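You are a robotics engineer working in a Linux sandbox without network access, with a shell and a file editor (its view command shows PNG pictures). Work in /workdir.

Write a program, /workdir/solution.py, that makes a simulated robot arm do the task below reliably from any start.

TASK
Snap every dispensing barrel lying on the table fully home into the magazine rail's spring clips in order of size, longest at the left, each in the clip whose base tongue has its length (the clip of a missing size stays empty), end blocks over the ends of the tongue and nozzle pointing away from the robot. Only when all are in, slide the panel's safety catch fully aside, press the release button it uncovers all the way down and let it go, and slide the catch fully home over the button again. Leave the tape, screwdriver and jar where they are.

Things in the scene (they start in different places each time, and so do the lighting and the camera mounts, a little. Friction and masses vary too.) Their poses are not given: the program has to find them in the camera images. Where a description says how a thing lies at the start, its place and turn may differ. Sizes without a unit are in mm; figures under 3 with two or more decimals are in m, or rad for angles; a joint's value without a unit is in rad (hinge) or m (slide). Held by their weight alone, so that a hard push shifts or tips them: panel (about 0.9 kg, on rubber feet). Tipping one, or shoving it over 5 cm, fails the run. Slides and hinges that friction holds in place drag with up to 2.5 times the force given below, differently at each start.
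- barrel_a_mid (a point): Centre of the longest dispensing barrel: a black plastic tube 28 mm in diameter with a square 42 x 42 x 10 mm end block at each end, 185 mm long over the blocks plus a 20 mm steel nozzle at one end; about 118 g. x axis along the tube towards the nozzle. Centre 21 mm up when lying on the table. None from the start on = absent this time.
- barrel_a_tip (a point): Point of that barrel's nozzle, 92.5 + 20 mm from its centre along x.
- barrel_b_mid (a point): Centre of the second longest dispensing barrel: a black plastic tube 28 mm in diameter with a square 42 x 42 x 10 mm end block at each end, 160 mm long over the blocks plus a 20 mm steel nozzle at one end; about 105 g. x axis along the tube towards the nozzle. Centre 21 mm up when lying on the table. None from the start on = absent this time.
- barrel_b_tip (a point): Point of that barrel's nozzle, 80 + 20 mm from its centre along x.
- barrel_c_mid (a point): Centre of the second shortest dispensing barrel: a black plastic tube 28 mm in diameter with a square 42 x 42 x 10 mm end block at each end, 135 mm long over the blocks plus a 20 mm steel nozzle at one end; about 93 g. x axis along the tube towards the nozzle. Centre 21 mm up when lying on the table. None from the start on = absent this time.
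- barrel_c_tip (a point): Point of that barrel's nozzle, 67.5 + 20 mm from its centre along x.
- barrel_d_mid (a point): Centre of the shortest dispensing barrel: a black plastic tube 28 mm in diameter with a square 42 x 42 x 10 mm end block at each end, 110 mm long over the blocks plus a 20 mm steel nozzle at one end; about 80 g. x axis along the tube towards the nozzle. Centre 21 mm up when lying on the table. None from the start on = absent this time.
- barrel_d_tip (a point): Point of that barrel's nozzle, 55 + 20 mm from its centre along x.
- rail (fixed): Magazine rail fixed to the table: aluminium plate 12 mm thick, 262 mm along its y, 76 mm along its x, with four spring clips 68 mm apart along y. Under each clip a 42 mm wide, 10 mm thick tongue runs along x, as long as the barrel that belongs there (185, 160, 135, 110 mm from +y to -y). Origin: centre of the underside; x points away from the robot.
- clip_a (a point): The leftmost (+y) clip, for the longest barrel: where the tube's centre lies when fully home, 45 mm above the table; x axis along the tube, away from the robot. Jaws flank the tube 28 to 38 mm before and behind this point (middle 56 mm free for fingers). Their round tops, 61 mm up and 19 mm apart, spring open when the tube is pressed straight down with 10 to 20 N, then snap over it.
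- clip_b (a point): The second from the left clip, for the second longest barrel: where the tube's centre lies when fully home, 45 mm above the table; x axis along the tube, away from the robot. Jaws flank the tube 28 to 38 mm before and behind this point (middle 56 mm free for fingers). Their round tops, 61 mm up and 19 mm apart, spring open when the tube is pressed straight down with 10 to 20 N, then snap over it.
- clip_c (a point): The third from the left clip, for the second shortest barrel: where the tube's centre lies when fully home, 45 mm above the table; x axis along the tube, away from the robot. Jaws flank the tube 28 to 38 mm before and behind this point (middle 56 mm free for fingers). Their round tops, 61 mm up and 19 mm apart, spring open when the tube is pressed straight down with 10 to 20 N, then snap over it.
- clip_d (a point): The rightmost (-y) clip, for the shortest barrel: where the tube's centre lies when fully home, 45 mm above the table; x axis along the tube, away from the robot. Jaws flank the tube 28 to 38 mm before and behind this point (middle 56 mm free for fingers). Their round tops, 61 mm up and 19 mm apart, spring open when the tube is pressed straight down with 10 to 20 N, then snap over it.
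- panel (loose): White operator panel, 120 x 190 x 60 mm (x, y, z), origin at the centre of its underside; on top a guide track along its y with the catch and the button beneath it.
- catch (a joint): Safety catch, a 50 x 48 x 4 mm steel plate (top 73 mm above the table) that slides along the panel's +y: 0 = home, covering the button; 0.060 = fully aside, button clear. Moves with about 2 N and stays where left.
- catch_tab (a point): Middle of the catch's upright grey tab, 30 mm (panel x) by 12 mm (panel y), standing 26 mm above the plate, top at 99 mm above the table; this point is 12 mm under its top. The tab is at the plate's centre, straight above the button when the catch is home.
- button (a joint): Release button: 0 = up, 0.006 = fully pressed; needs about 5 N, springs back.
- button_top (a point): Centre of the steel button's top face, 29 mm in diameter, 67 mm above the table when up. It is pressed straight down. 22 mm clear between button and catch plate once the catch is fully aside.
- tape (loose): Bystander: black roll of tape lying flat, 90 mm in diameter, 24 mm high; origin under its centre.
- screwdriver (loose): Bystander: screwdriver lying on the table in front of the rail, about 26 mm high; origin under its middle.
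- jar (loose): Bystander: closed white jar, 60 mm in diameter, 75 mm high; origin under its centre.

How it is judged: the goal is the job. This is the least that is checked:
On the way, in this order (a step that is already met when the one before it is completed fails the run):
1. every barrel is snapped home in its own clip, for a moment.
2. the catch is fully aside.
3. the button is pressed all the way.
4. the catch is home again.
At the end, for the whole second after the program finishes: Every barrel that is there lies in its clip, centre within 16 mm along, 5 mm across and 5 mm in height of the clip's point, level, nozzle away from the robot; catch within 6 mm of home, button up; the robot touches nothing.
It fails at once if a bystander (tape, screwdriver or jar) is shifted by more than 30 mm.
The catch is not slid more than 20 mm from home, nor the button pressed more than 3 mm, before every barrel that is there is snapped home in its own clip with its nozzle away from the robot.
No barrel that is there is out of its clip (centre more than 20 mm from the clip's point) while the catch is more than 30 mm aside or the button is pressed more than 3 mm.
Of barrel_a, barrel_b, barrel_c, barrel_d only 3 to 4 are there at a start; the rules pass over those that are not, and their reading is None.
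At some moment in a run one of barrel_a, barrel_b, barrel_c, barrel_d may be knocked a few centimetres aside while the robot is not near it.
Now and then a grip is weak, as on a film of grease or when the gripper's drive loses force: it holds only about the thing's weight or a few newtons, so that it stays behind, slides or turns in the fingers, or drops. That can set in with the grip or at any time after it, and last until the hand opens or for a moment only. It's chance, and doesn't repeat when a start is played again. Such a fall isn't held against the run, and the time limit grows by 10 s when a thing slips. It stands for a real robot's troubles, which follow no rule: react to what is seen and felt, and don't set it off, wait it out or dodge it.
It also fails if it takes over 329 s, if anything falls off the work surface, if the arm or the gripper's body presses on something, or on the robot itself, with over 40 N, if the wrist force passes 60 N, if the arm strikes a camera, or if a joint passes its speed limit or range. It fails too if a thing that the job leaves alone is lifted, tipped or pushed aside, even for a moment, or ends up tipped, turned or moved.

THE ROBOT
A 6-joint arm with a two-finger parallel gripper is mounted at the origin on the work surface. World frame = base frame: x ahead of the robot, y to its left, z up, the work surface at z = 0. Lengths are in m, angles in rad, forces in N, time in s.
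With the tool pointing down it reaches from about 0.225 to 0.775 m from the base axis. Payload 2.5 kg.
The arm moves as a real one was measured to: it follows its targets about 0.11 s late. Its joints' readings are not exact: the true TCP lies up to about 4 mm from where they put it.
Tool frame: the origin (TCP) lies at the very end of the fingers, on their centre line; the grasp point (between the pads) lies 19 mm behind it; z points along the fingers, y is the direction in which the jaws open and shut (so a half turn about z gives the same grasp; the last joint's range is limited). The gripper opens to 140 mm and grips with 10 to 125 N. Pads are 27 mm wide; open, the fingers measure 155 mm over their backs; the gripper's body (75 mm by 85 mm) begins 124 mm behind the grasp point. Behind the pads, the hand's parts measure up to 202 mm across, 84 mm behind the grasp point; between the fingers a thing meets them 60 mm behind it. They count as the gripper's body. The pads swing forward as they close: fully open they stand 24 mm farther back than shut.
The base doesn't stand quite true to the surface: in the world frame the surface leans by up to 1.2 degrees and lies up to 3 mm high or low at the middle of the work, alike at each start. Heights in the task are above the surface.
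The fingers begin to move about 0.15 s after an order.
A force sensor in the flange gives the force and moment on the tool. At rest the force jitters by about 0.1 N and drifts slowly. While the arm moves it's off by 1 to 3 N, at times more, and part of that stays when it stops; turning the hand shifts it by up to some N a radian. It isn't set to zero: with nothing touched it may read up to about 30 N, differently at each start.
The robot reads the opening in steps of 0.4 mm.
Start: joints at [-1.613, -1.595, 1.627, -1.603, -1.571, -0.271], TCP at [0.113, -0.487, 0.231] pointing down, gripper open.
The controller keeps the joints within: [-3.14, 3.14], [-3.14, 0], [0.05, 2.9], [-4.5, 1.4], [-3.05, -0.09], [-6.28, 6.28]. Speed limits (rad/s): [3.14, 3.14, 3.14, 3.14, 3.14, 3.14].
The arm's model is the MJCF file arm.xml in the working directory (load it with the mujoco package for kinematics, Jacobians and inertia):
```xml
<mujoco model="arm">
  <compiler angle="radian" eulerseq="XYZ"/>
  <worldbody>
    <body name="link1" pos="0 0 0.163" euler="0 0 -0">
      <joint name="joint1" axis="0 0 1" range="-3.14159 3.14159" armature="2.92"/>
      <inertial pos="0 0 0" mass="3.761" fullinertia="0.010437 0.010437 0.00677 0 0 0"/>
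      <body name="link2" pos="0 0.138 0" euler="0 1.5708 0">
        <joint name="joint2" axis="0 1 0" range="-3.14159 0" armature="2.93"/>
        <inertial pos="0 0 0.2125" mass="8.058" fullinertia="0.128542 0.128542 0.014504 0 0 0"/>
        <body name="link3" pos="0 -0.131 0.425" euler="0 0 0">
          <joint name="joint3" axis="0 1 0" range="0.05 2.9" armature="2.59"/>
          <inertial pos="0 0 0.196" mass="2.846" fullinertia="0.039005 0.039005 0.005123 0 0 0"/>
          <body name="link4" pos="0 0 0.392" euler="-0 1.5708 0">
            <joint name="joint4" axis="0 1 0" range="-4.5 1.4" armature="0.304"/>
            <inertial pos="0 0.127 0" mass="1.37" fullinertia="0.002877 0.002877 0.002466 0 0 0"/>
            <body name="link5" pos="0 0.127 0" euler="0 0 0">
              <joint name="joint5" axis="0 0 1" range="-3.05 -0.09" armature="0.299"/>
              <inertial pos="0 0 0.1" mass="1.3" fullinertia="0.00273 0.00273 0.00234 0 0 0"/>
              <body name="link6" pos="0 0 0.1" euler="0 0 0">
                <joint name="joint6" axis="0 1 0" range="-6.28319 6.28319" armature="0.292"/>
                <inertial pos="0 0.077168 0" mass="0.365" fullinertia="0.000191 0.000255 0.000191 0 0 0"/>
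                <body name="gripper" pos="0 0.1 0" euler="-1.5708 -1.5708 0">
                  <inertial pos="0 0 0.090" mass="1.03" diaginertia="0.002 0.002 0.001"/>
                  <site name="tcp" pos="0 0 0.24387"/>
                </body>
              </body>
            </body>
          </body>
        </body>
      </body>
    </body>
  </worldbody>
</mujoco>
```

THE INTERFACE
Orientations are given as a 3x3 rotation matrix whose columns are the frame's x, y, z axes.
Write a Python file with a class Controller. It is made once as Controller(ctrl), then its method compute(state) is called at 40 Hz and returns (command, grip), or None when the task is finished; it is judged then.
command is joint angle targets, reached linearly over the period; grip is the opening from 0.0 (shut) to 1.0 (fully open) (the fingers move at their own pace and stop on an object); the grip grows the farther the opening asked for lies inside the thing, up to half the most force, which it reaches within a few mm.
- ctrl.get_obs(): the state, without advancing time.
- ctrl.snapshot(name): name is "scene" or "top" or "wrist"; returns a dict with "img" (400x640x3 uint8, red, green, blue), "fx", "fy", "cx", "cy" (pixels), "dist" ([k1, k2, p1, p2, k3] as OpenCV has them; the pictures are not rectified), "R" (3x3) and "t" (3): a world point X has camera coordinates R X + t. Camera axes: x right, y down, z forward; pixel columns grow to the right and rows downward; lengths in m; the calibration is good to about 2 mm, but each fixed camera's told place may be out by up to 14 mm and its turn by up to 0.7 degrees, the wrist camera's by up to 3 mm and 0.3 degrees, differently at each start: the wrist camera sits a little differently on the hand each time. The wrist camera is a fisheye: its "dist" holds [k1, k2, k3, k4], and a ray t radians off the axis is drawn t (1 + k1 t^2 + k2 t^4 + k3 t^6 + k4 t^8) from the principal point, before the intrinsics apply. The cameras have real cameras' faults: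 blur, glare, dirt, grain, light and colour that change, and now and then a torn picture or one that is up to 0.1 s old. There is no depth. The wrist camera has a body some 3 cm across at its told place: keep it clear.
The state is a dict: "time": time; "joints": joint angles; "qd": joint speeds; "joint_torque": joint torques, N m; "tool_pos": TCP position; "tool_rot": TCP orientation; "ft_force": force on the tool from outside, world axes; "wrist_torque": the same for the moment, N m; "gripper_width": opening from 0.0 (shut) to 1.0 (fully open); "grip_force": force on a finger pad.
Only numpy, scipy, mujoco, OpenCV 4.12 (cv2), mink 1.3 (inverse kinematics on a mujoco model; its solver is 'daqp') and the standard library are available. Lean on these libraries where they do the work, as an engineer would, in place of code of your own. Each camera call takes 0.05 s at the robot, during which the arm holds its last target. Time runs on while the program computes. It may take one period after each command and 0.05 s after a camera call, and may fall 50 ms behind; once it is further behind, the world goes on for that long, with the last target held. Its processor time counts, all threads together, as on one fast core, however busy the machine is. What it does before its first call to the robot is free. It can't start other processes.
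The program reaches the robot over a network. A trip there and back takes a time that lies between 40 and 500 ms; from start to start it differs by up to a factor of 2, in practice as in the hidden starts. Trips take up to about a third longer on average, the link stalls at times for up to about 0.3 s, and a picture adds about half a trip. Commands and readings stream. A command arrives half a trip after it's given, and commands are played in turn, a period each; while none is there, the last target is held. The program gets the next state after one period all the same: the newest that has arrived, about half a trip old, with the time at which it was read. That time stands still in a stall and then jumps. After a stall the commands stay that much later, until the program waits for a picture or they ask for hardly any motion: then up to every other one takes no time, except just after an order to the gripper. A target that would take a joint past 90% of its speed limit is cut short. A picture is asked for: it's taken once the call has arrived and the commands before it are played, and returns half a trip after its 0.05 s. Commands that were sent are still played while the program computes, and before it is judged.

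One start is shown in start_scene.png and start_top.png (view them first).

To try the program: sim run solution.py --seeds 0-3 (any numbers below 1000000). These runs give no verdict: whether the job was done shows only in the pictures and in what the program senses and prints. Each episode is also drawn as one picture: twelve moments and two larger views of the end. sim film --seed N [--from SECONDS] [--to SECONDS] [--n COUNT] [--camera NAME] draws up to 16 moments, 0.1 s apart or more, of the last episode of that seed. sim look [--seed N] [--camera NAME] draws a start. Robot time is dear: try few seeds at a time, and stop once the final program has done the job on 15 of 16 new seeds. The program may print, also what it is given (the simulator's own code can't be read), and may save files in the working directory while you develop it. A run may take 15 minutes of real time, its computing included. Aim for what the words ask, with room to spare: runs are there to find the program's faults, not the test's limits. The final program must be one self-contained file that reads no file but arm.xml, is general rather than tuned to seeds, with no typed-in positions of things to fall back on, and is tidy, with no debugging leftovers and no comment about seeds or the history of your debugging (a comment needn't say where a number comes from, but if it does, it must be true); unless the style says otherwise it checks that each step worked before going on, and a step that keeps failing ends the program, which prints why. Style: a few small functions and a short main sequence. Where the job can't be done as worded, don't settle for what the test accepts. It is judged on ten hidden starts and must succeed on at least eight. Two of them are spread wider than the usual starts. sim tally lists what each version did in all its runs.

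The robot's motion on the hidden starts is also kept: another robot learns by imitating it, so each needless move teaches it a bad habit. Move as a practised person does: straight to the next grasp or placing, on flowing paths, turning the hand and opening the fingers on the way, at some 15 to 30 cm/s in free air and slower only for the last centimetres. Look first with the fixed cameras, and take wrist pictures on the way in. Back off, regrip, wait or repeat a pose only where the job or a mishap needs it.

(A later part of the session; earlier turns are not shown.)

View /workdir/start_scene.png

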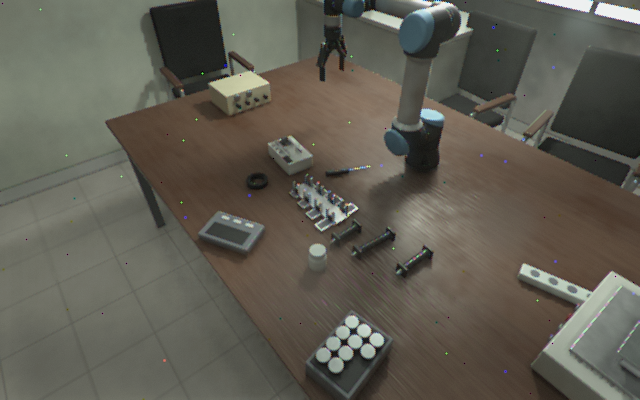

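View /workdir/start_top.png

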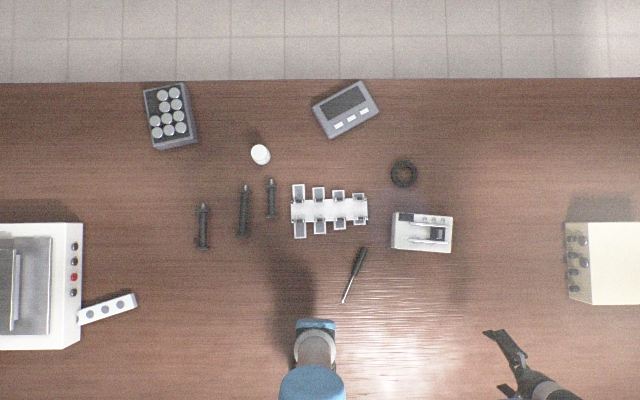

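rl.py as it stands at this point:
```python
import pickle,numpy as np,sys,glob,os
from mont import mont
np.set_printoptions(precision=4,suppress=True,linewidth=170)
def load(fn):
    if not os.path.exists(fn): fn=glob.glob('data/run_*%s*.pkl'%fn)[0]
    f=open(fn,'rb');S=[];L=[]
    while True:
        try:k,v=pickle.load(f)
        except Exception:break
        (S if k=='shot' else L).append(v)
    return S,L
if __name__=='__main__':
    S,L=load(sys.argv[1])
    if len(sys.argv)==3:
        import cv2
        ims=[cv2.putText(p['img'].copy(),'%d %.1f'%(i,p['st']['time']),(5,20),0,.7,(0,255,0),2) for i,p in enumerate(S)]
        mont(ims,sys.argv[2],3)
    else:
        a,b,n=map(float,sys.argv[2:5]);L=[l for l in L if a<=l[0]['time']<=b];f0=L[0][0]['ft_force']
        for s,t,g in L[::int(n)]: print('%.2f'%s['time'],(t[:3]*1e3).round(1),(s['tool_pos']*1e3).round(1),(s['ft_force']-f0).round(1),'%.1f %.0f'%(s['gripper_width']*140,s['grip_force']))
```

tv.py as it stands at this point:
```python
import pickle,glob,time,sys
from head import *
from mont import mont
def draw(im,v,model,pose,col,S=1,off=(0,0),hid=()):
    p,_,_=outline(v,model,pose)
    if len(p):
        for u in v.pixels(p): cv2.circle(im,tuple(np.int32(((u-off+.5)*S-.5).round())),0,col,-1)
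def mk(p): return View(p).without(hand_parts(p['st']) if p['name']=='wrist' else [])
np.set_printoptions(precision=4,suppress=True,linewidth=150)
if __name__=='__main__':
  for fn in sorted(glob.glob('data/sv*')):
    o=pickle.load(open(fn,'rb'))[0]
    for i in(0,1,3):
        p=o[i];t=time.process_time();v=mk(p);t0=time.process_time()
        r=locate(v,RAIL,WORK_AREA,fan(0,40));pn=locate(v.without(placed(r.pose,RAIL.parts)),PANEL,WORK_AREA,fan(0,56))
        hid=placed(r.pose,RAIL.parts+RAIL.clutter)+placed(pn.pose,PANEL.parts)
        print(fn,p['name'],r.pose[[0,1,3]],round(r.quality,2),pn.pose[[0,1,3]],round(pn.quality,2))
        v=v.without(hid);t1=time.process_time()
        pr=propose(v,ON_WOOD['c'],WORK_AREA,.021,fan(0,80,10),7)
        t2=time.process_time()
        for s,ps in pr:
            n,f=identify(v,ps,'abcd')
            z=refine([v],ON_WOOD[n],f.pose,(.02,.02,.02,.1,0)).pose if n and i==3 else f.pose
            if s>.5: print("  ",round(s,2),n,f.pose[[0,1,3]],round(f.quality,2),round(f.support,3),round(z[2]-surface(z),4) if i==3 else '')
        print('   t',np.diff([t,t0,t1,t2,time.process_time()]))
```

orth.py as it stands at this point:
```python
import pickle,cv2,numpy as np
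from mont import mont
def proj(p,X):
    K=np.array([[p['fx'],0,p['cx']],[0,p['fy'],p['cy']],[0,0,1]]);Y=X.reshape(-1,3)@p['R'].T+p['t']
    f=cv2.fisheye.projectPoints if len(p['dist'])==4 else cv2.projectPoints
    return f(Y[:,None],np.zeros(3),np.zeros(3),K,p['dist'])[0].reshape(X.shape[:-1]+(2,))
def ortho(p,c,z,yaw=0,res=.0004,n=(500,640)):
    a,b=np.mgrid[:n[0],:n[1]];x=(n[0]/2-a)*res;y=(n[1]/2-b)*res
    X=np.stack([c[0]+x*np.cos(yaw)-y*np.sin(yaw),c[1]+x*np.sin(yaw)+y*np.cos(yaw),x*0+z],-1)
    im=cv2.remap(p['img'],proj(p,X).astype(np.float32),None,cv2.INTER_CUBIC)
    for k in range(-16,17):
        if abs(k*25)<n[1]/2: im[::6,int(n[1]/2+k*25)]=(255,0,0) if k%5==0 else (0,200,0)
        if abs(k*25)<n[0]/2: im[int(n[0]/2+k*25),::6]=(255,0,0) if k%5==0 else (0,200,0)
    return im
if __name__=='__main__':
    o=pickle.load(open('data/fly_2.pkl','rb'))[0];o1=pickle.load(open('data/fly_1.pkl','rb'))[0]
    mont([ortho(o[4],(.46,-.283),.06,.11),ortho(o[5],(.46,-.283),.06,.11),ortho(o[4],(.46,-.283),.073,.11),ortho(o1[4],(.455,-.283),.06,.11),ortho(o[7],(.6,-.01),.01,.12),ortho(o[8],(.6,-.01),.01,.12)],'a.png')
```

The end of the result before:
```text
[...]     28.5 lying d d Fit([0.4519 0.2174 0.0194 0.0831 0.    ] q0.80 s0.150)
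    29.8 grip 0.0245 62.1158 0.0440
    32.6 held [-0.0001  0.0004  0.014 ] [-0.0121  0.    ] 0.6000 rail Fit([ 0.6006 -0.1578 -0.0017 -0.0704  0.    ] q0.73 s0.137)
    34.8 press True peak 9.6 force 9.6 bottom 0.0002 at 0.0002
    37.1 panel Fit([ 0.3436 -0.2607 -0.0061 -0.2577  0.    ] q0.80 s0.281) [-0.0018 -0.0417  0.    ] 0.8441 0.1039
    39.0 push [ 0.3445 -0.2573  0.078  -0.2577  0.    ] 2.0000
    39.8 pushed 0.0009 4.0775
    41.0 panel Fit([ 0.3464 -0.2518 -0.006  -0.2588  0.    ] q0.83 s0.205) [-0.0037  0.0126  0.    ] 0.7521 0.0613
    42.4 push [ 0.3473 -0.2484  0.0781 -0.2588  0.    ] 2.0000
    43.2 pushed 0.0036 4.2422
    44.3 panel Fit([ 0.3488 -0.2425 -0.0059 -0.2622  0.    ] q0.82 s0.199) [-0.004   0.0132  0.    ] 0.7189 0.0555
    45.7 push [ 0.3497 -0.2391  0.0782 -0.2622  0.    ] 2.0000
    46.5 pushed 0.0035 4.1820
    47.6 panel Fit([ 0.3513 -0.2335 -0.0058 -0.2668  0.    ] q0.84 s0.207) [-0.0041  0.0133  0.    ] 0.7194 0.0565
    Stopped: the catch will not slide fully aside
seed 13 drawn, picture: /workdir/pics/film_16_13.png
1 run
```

```bash
cd /workdir; python rl.py 9973 a.png; python rl.py 9973 37.1 41 3; cat > pv.py <<'E'
from tv import *
from rl import load
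S,L=load(sys.argv[1])
mont([cv2.resize(S[int(i)]['img'][40:280,170:490],None,fx=3,fy=3,interpolation=cv2.INTER_CUBIC) for i in sys.argv[2:]],'b.png',2)
E
python pv.py 9973 9 10 11 12
```

View /workdir/b.png

View /workdir/pics/film_16_13.png

```text
37.12 [ 289.5 -282.1  118. ] [ 289.5 -282.   118.1] [0. 0. 0.] 0.0 0
37.20 [ 291.3 -284.   117.4] [ 289.4 -282.   118. ] [-0.2  0.1 -0.1] 0.0 0
37.27 [ 296.7 -289.8  115.6] [ 289.6 -282.1  118. ] [-0.6  0.2  0.5] 0.0 0
37.35 [ 305.2 -299.   112.7] [ 291.1 -283.8  117.5] [-1.3  0.8  0.1] 0.0 0
37.42 [ 314.5 -309.1  109.5] [ 295.5 -288.5  116.2] [-0.9  0.4 -0.7] 0.0 0
37.50 [ 322.2 -317.4  105.6] [ 302.8 -296.5  113.9] [-1.4  0.7 -0.3] 0.0 0
37.58 [ 326.3 -321.8  100.3] [ 311.4 -305.8  110.8] [-0.5  1.4  0.2] 0.0 0
37.65 [ 327.2 -322.8   93.7] [ 319.2 -314.3  107. ] [ 0.3 -0.5  0.5] 0.0 0
37.73 [ 327.2 -322.8   86.8] [ 324.3 -319.8  101.9] [ 0.7 -0.2 -0.9] 0.0 0
37.80 [ 327.2 -322.8   81.1] [ 326.4 -322.    95.6] [-0.6 -0.4  0.3] 0.0 0
37.88 [ 327.2 -322.7   78.1] [ 327.  -322.6   89. ] [-0.7  0.6  0.4] 0.0 0
37.95 [ 327.5 -321.8   77.4] [ 327.1 -322.7   83.1] [-0.3  0.3 -0.5] 0.0 0
38.02 [ 328.2 -319.    77.4] [ 327.2 -322.6   79.4] [-0.2 -0.5 -0.2] 0.0 0
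38.10 [ 329.4 -314.6   77.5] [ 327.4 -321.9   77.8] [-0.4 -0.4 -0.1] 0.0 0
38.17 [ 330.7 -309.6   77.5] [ 328.  -319.6   77.4] [-0.  -0.3 -0.8] 0.0 0
38.25 [ 332.  -304.7   77.6] [ 329.  -315.8   77.4] [ 0.6 -0.  -0.8] 0.0 0
38.33 [ 333.3 -299.7   77.7] [ 330.2 -311.3   77.5] [-0.7 -2.4 -2.2] -0.0 1
38.40 [ 334.6 -294.8   77.7] [ 331.5 -306.5   77.5] [-0.9 -2.6 -2.7] -0.0 1
38.48 [ 335.9 -289.9   77.8] [ 332.8 -301.6   77.6] [-0.5 -1.8 -1.7] -0.0 1
38.55 [ 337.2 -284.9   77.9] [ 334.1 -296.6   77.7] [-0.2 -2.1 -1.5] -0.0 1
38.62 [ 338.6 -279.8   77.9] [ 335.4 -291.7   77.7] [-0.8 -1.4 -1.2] -0.0 1
38.70 [ 340.  -274.2   78. ] [ 336.7 -286.7   77.8] [-1.2 -2.2 -1.7] -0.0 1
38.77 [ 341.4 -268.8   78. ] [ 338.  -281.6   77.9] [-0.1 -2.4 -1.1] -0.0 1
38.85 [ 342.4 -265.3   78. ] [ 339.4 -276.2   77.9] [-0.5 -2.6 -1.7] -0.0 1
38.92 [ 342.8 -263.7   78. ] [ 340.9 -270.9   78. ] [ 0.2 -1.6 -1.4] -0.0 1
39.00 [ 343.1 -262.6   78. ] [ 341.9 -267.    78. ] [-0.1 -1.7 -0.5] -0.0 1
39.08 [ 343.4 -261.5   78. ] [ 342.6 -264.7   78.1] [-0.8 -2.1 -0.4] -0.0 1
39.15 [ 343.7 -260.4   78. ] [ 342.9 -263.3   78.1] [-1.1 -1.9 -0.4] -0.0 1
39.23 [ 344.  -259.3   78. ] [ 343.2 -262.1   78.1] [-0.8 -2.2  0.7] -0.0 1
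39.30 [ 344.2 -258.2   78. ] [ 343.5 -261.    78.1] [-1.1 -1.6  0.3] -0.0 1
39.37 [ 344.5 -257.2   78. ] [ 343.8 -260.1   78.1] [-1.1 -1.5 -0.1] -0.0 1
39.37 [ 344.8 -256.1   78. ] [ 343.8 -260.1   78.1] [-1.1 -1.5 -0.1] -0.0 1
39.37 [ 345.1 -255.    78. ] [ 343.8 -260.1   78.1] [-1.1 -1.5 -0.1] -0.0 1
39.60 [ 345.4 -253.9   78. ] [ 344.2 -258.4   78.1] [-1.4 -3.9 -0.8] -0.0 2
39.67 [ 345.7 -252.8   78. ] [ 344.3 -258.    78.1] [-1.4 -3.9 -0.5] -0.0 2
39.75 [ 346.  -251.7   78. ] [ 344.5 -257.2   78.1] [-1.9 -3.7 -0.5] -0.0 2
39.83 [ 346.  -251.5   78. ] [ 344.8 -256.1   78.1] [-1.4 -3.9 -0.2] -0.0 2
39.90 [ 345.7 -252.7   78. ] [ 345.1 -255.    78.1] [-0.7 -3.7 -0.5] -0.0 2
39.98 [ 344.6 -256.7   77.9] [ 345.4 -254.    78.2] [-1.4 -4.1 -0.2] -0.0 2
40.05 [ 343.  -263.    77.9] [ 345.7 -252.9   78.2] [-1.1 -4.1 -0.1] -0.0 2
40.12 [ 341.2 -269.9   77.8] [ 345.8 -252.3   78.2] [-0.9 -3.4 -0. ] -0.0 2
40.20 [ 339.3 -276.8   77.8] [ 345.6 -253.1   78.1] [ 0.1  1.1 -0.1] -0.0 0
40.27 [ 337.5 -283.8   77.7] [ 344.8 -256.3   77.9] [0.7 0.5 0.2] -0.0 0
40.35 [ 335.7 -290.7   77.6] [ 343.3 -261.8   77.9] [0.4 0.8 0.6] -0.0 0
40.42 [ 334.  -297.    77.6] [ 341.6 -268.4   77.9] [-0.1  0.5  0.8] -0.0 0
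40.50 [ 333.  -300.9   77.6] [ 339.8 -275.3   77.8] [-0.6  0.3 -0.5] -0.0 0
40.58 [ 332.7 -302.2   77.5] [ 338.  -282.2   77.7] [0.4 0.3 1.1] -0.0 0
40.65 [ 332.6 -302.3   77.5] [ 336.2 -289.1   77.7] [ 0.1  0.6 -0.2] -0.0 0
40.73 [ 332.6 -302.3   77.5] [ 334.5 -295.3   77.6] [ 0.2 -0.1  0.1] -0.0 0
40.99 [ 332.6 -302.3   77.7] [ 332.6 -302.2   77.5] [0.2 0.9 0. ] -0.0 0
```

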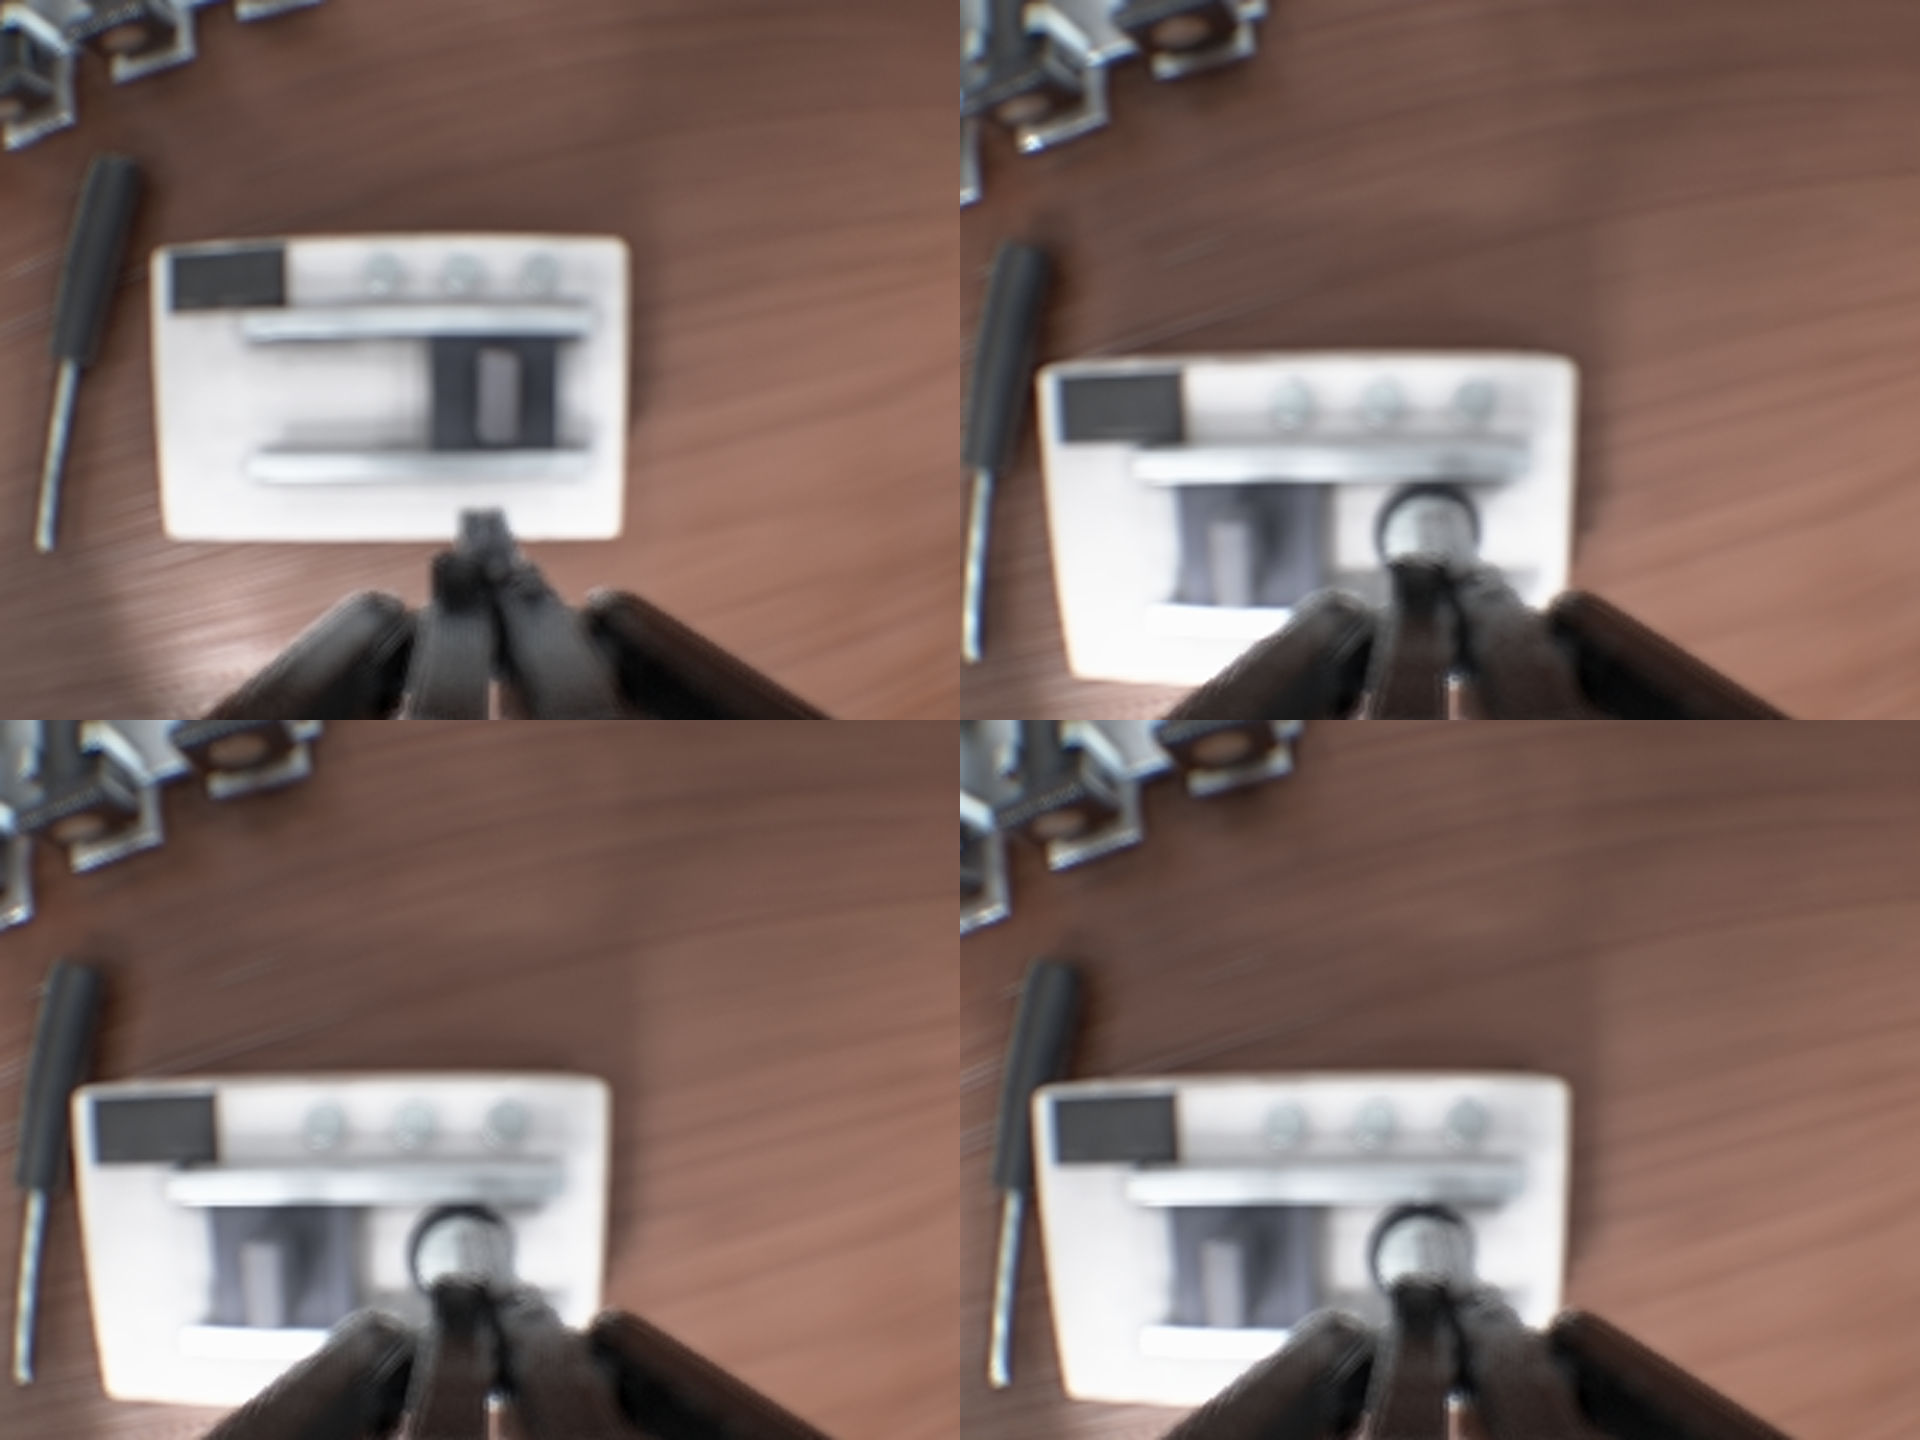

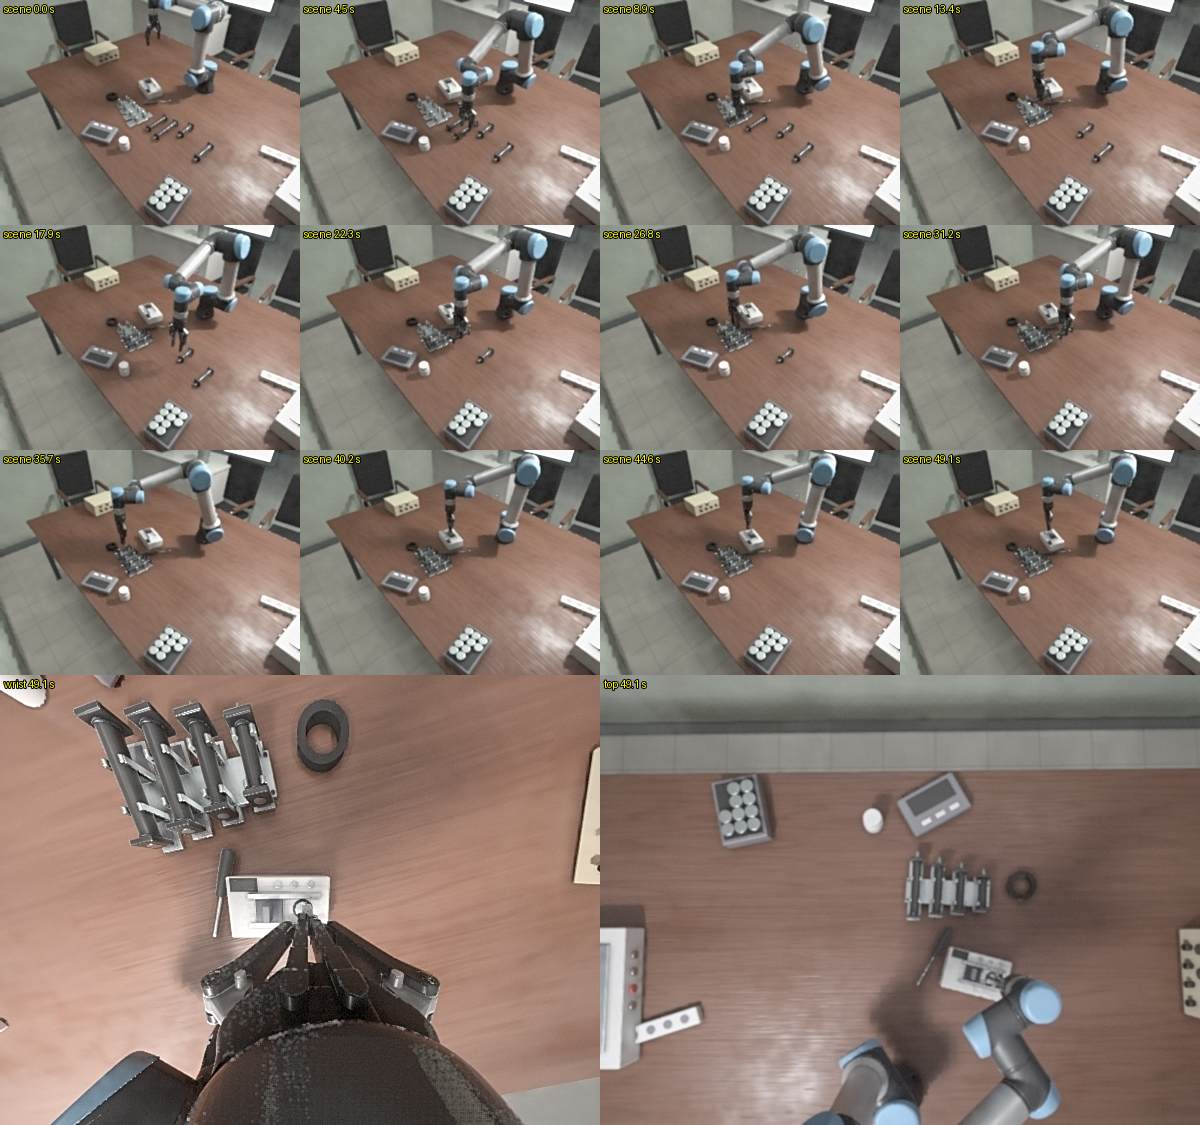

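```bash
cd /workdir; cat > po.py <<'E'
from tv import *
from rl import load
from orth import ortho
S,L=load('9973');ims=[]
for i,ps in((9,[0.3436,-0.2607,-0.0061,-0.2577,0]),(10,[0.3464,-0.2518,-0.006,-0.2588,0]),(12,[0.3513,-0.2335,-0.0058,-0.2668,0])):
    v=mk(S[i]);f=refine([v],PANEL,np.array(ps),(.02,.02,.01,.1,0));print(f,surface(ps))
    for z in(.06,.073): ims.append(cv2.resize(ortho(S[i],ps,z+ps[2],ps[3],n=(350,550)),None,fx=1.8,fy=1.8))
mont(ims,'a.png',2)
E
python po.py
```

View /workdir/a.png

```text
Fit(pose=array([ 0.3431, -0.2613, -0.0005, -0.259 ,  0.    ]), quality=np.float64(0.8667066989957077), support=np.float64(0.330428342888961)) -0.006055929999999999
Fit(pose=array([ 0.3459, -0.2541, -0.0009, -0.2584,  0.    ]), quality=np.float64(0.9367543903017508), support=np.float64(0.25281131783212457)) -0.00596282
Fit(pose=array([ 0.3508, -0.2355, -0.0012, -0.265 ,  0.    ]), quality=np.float64(0.9204613234755393), support=np.float64(0.24513728335697899)) -0.0057837999999999995
```

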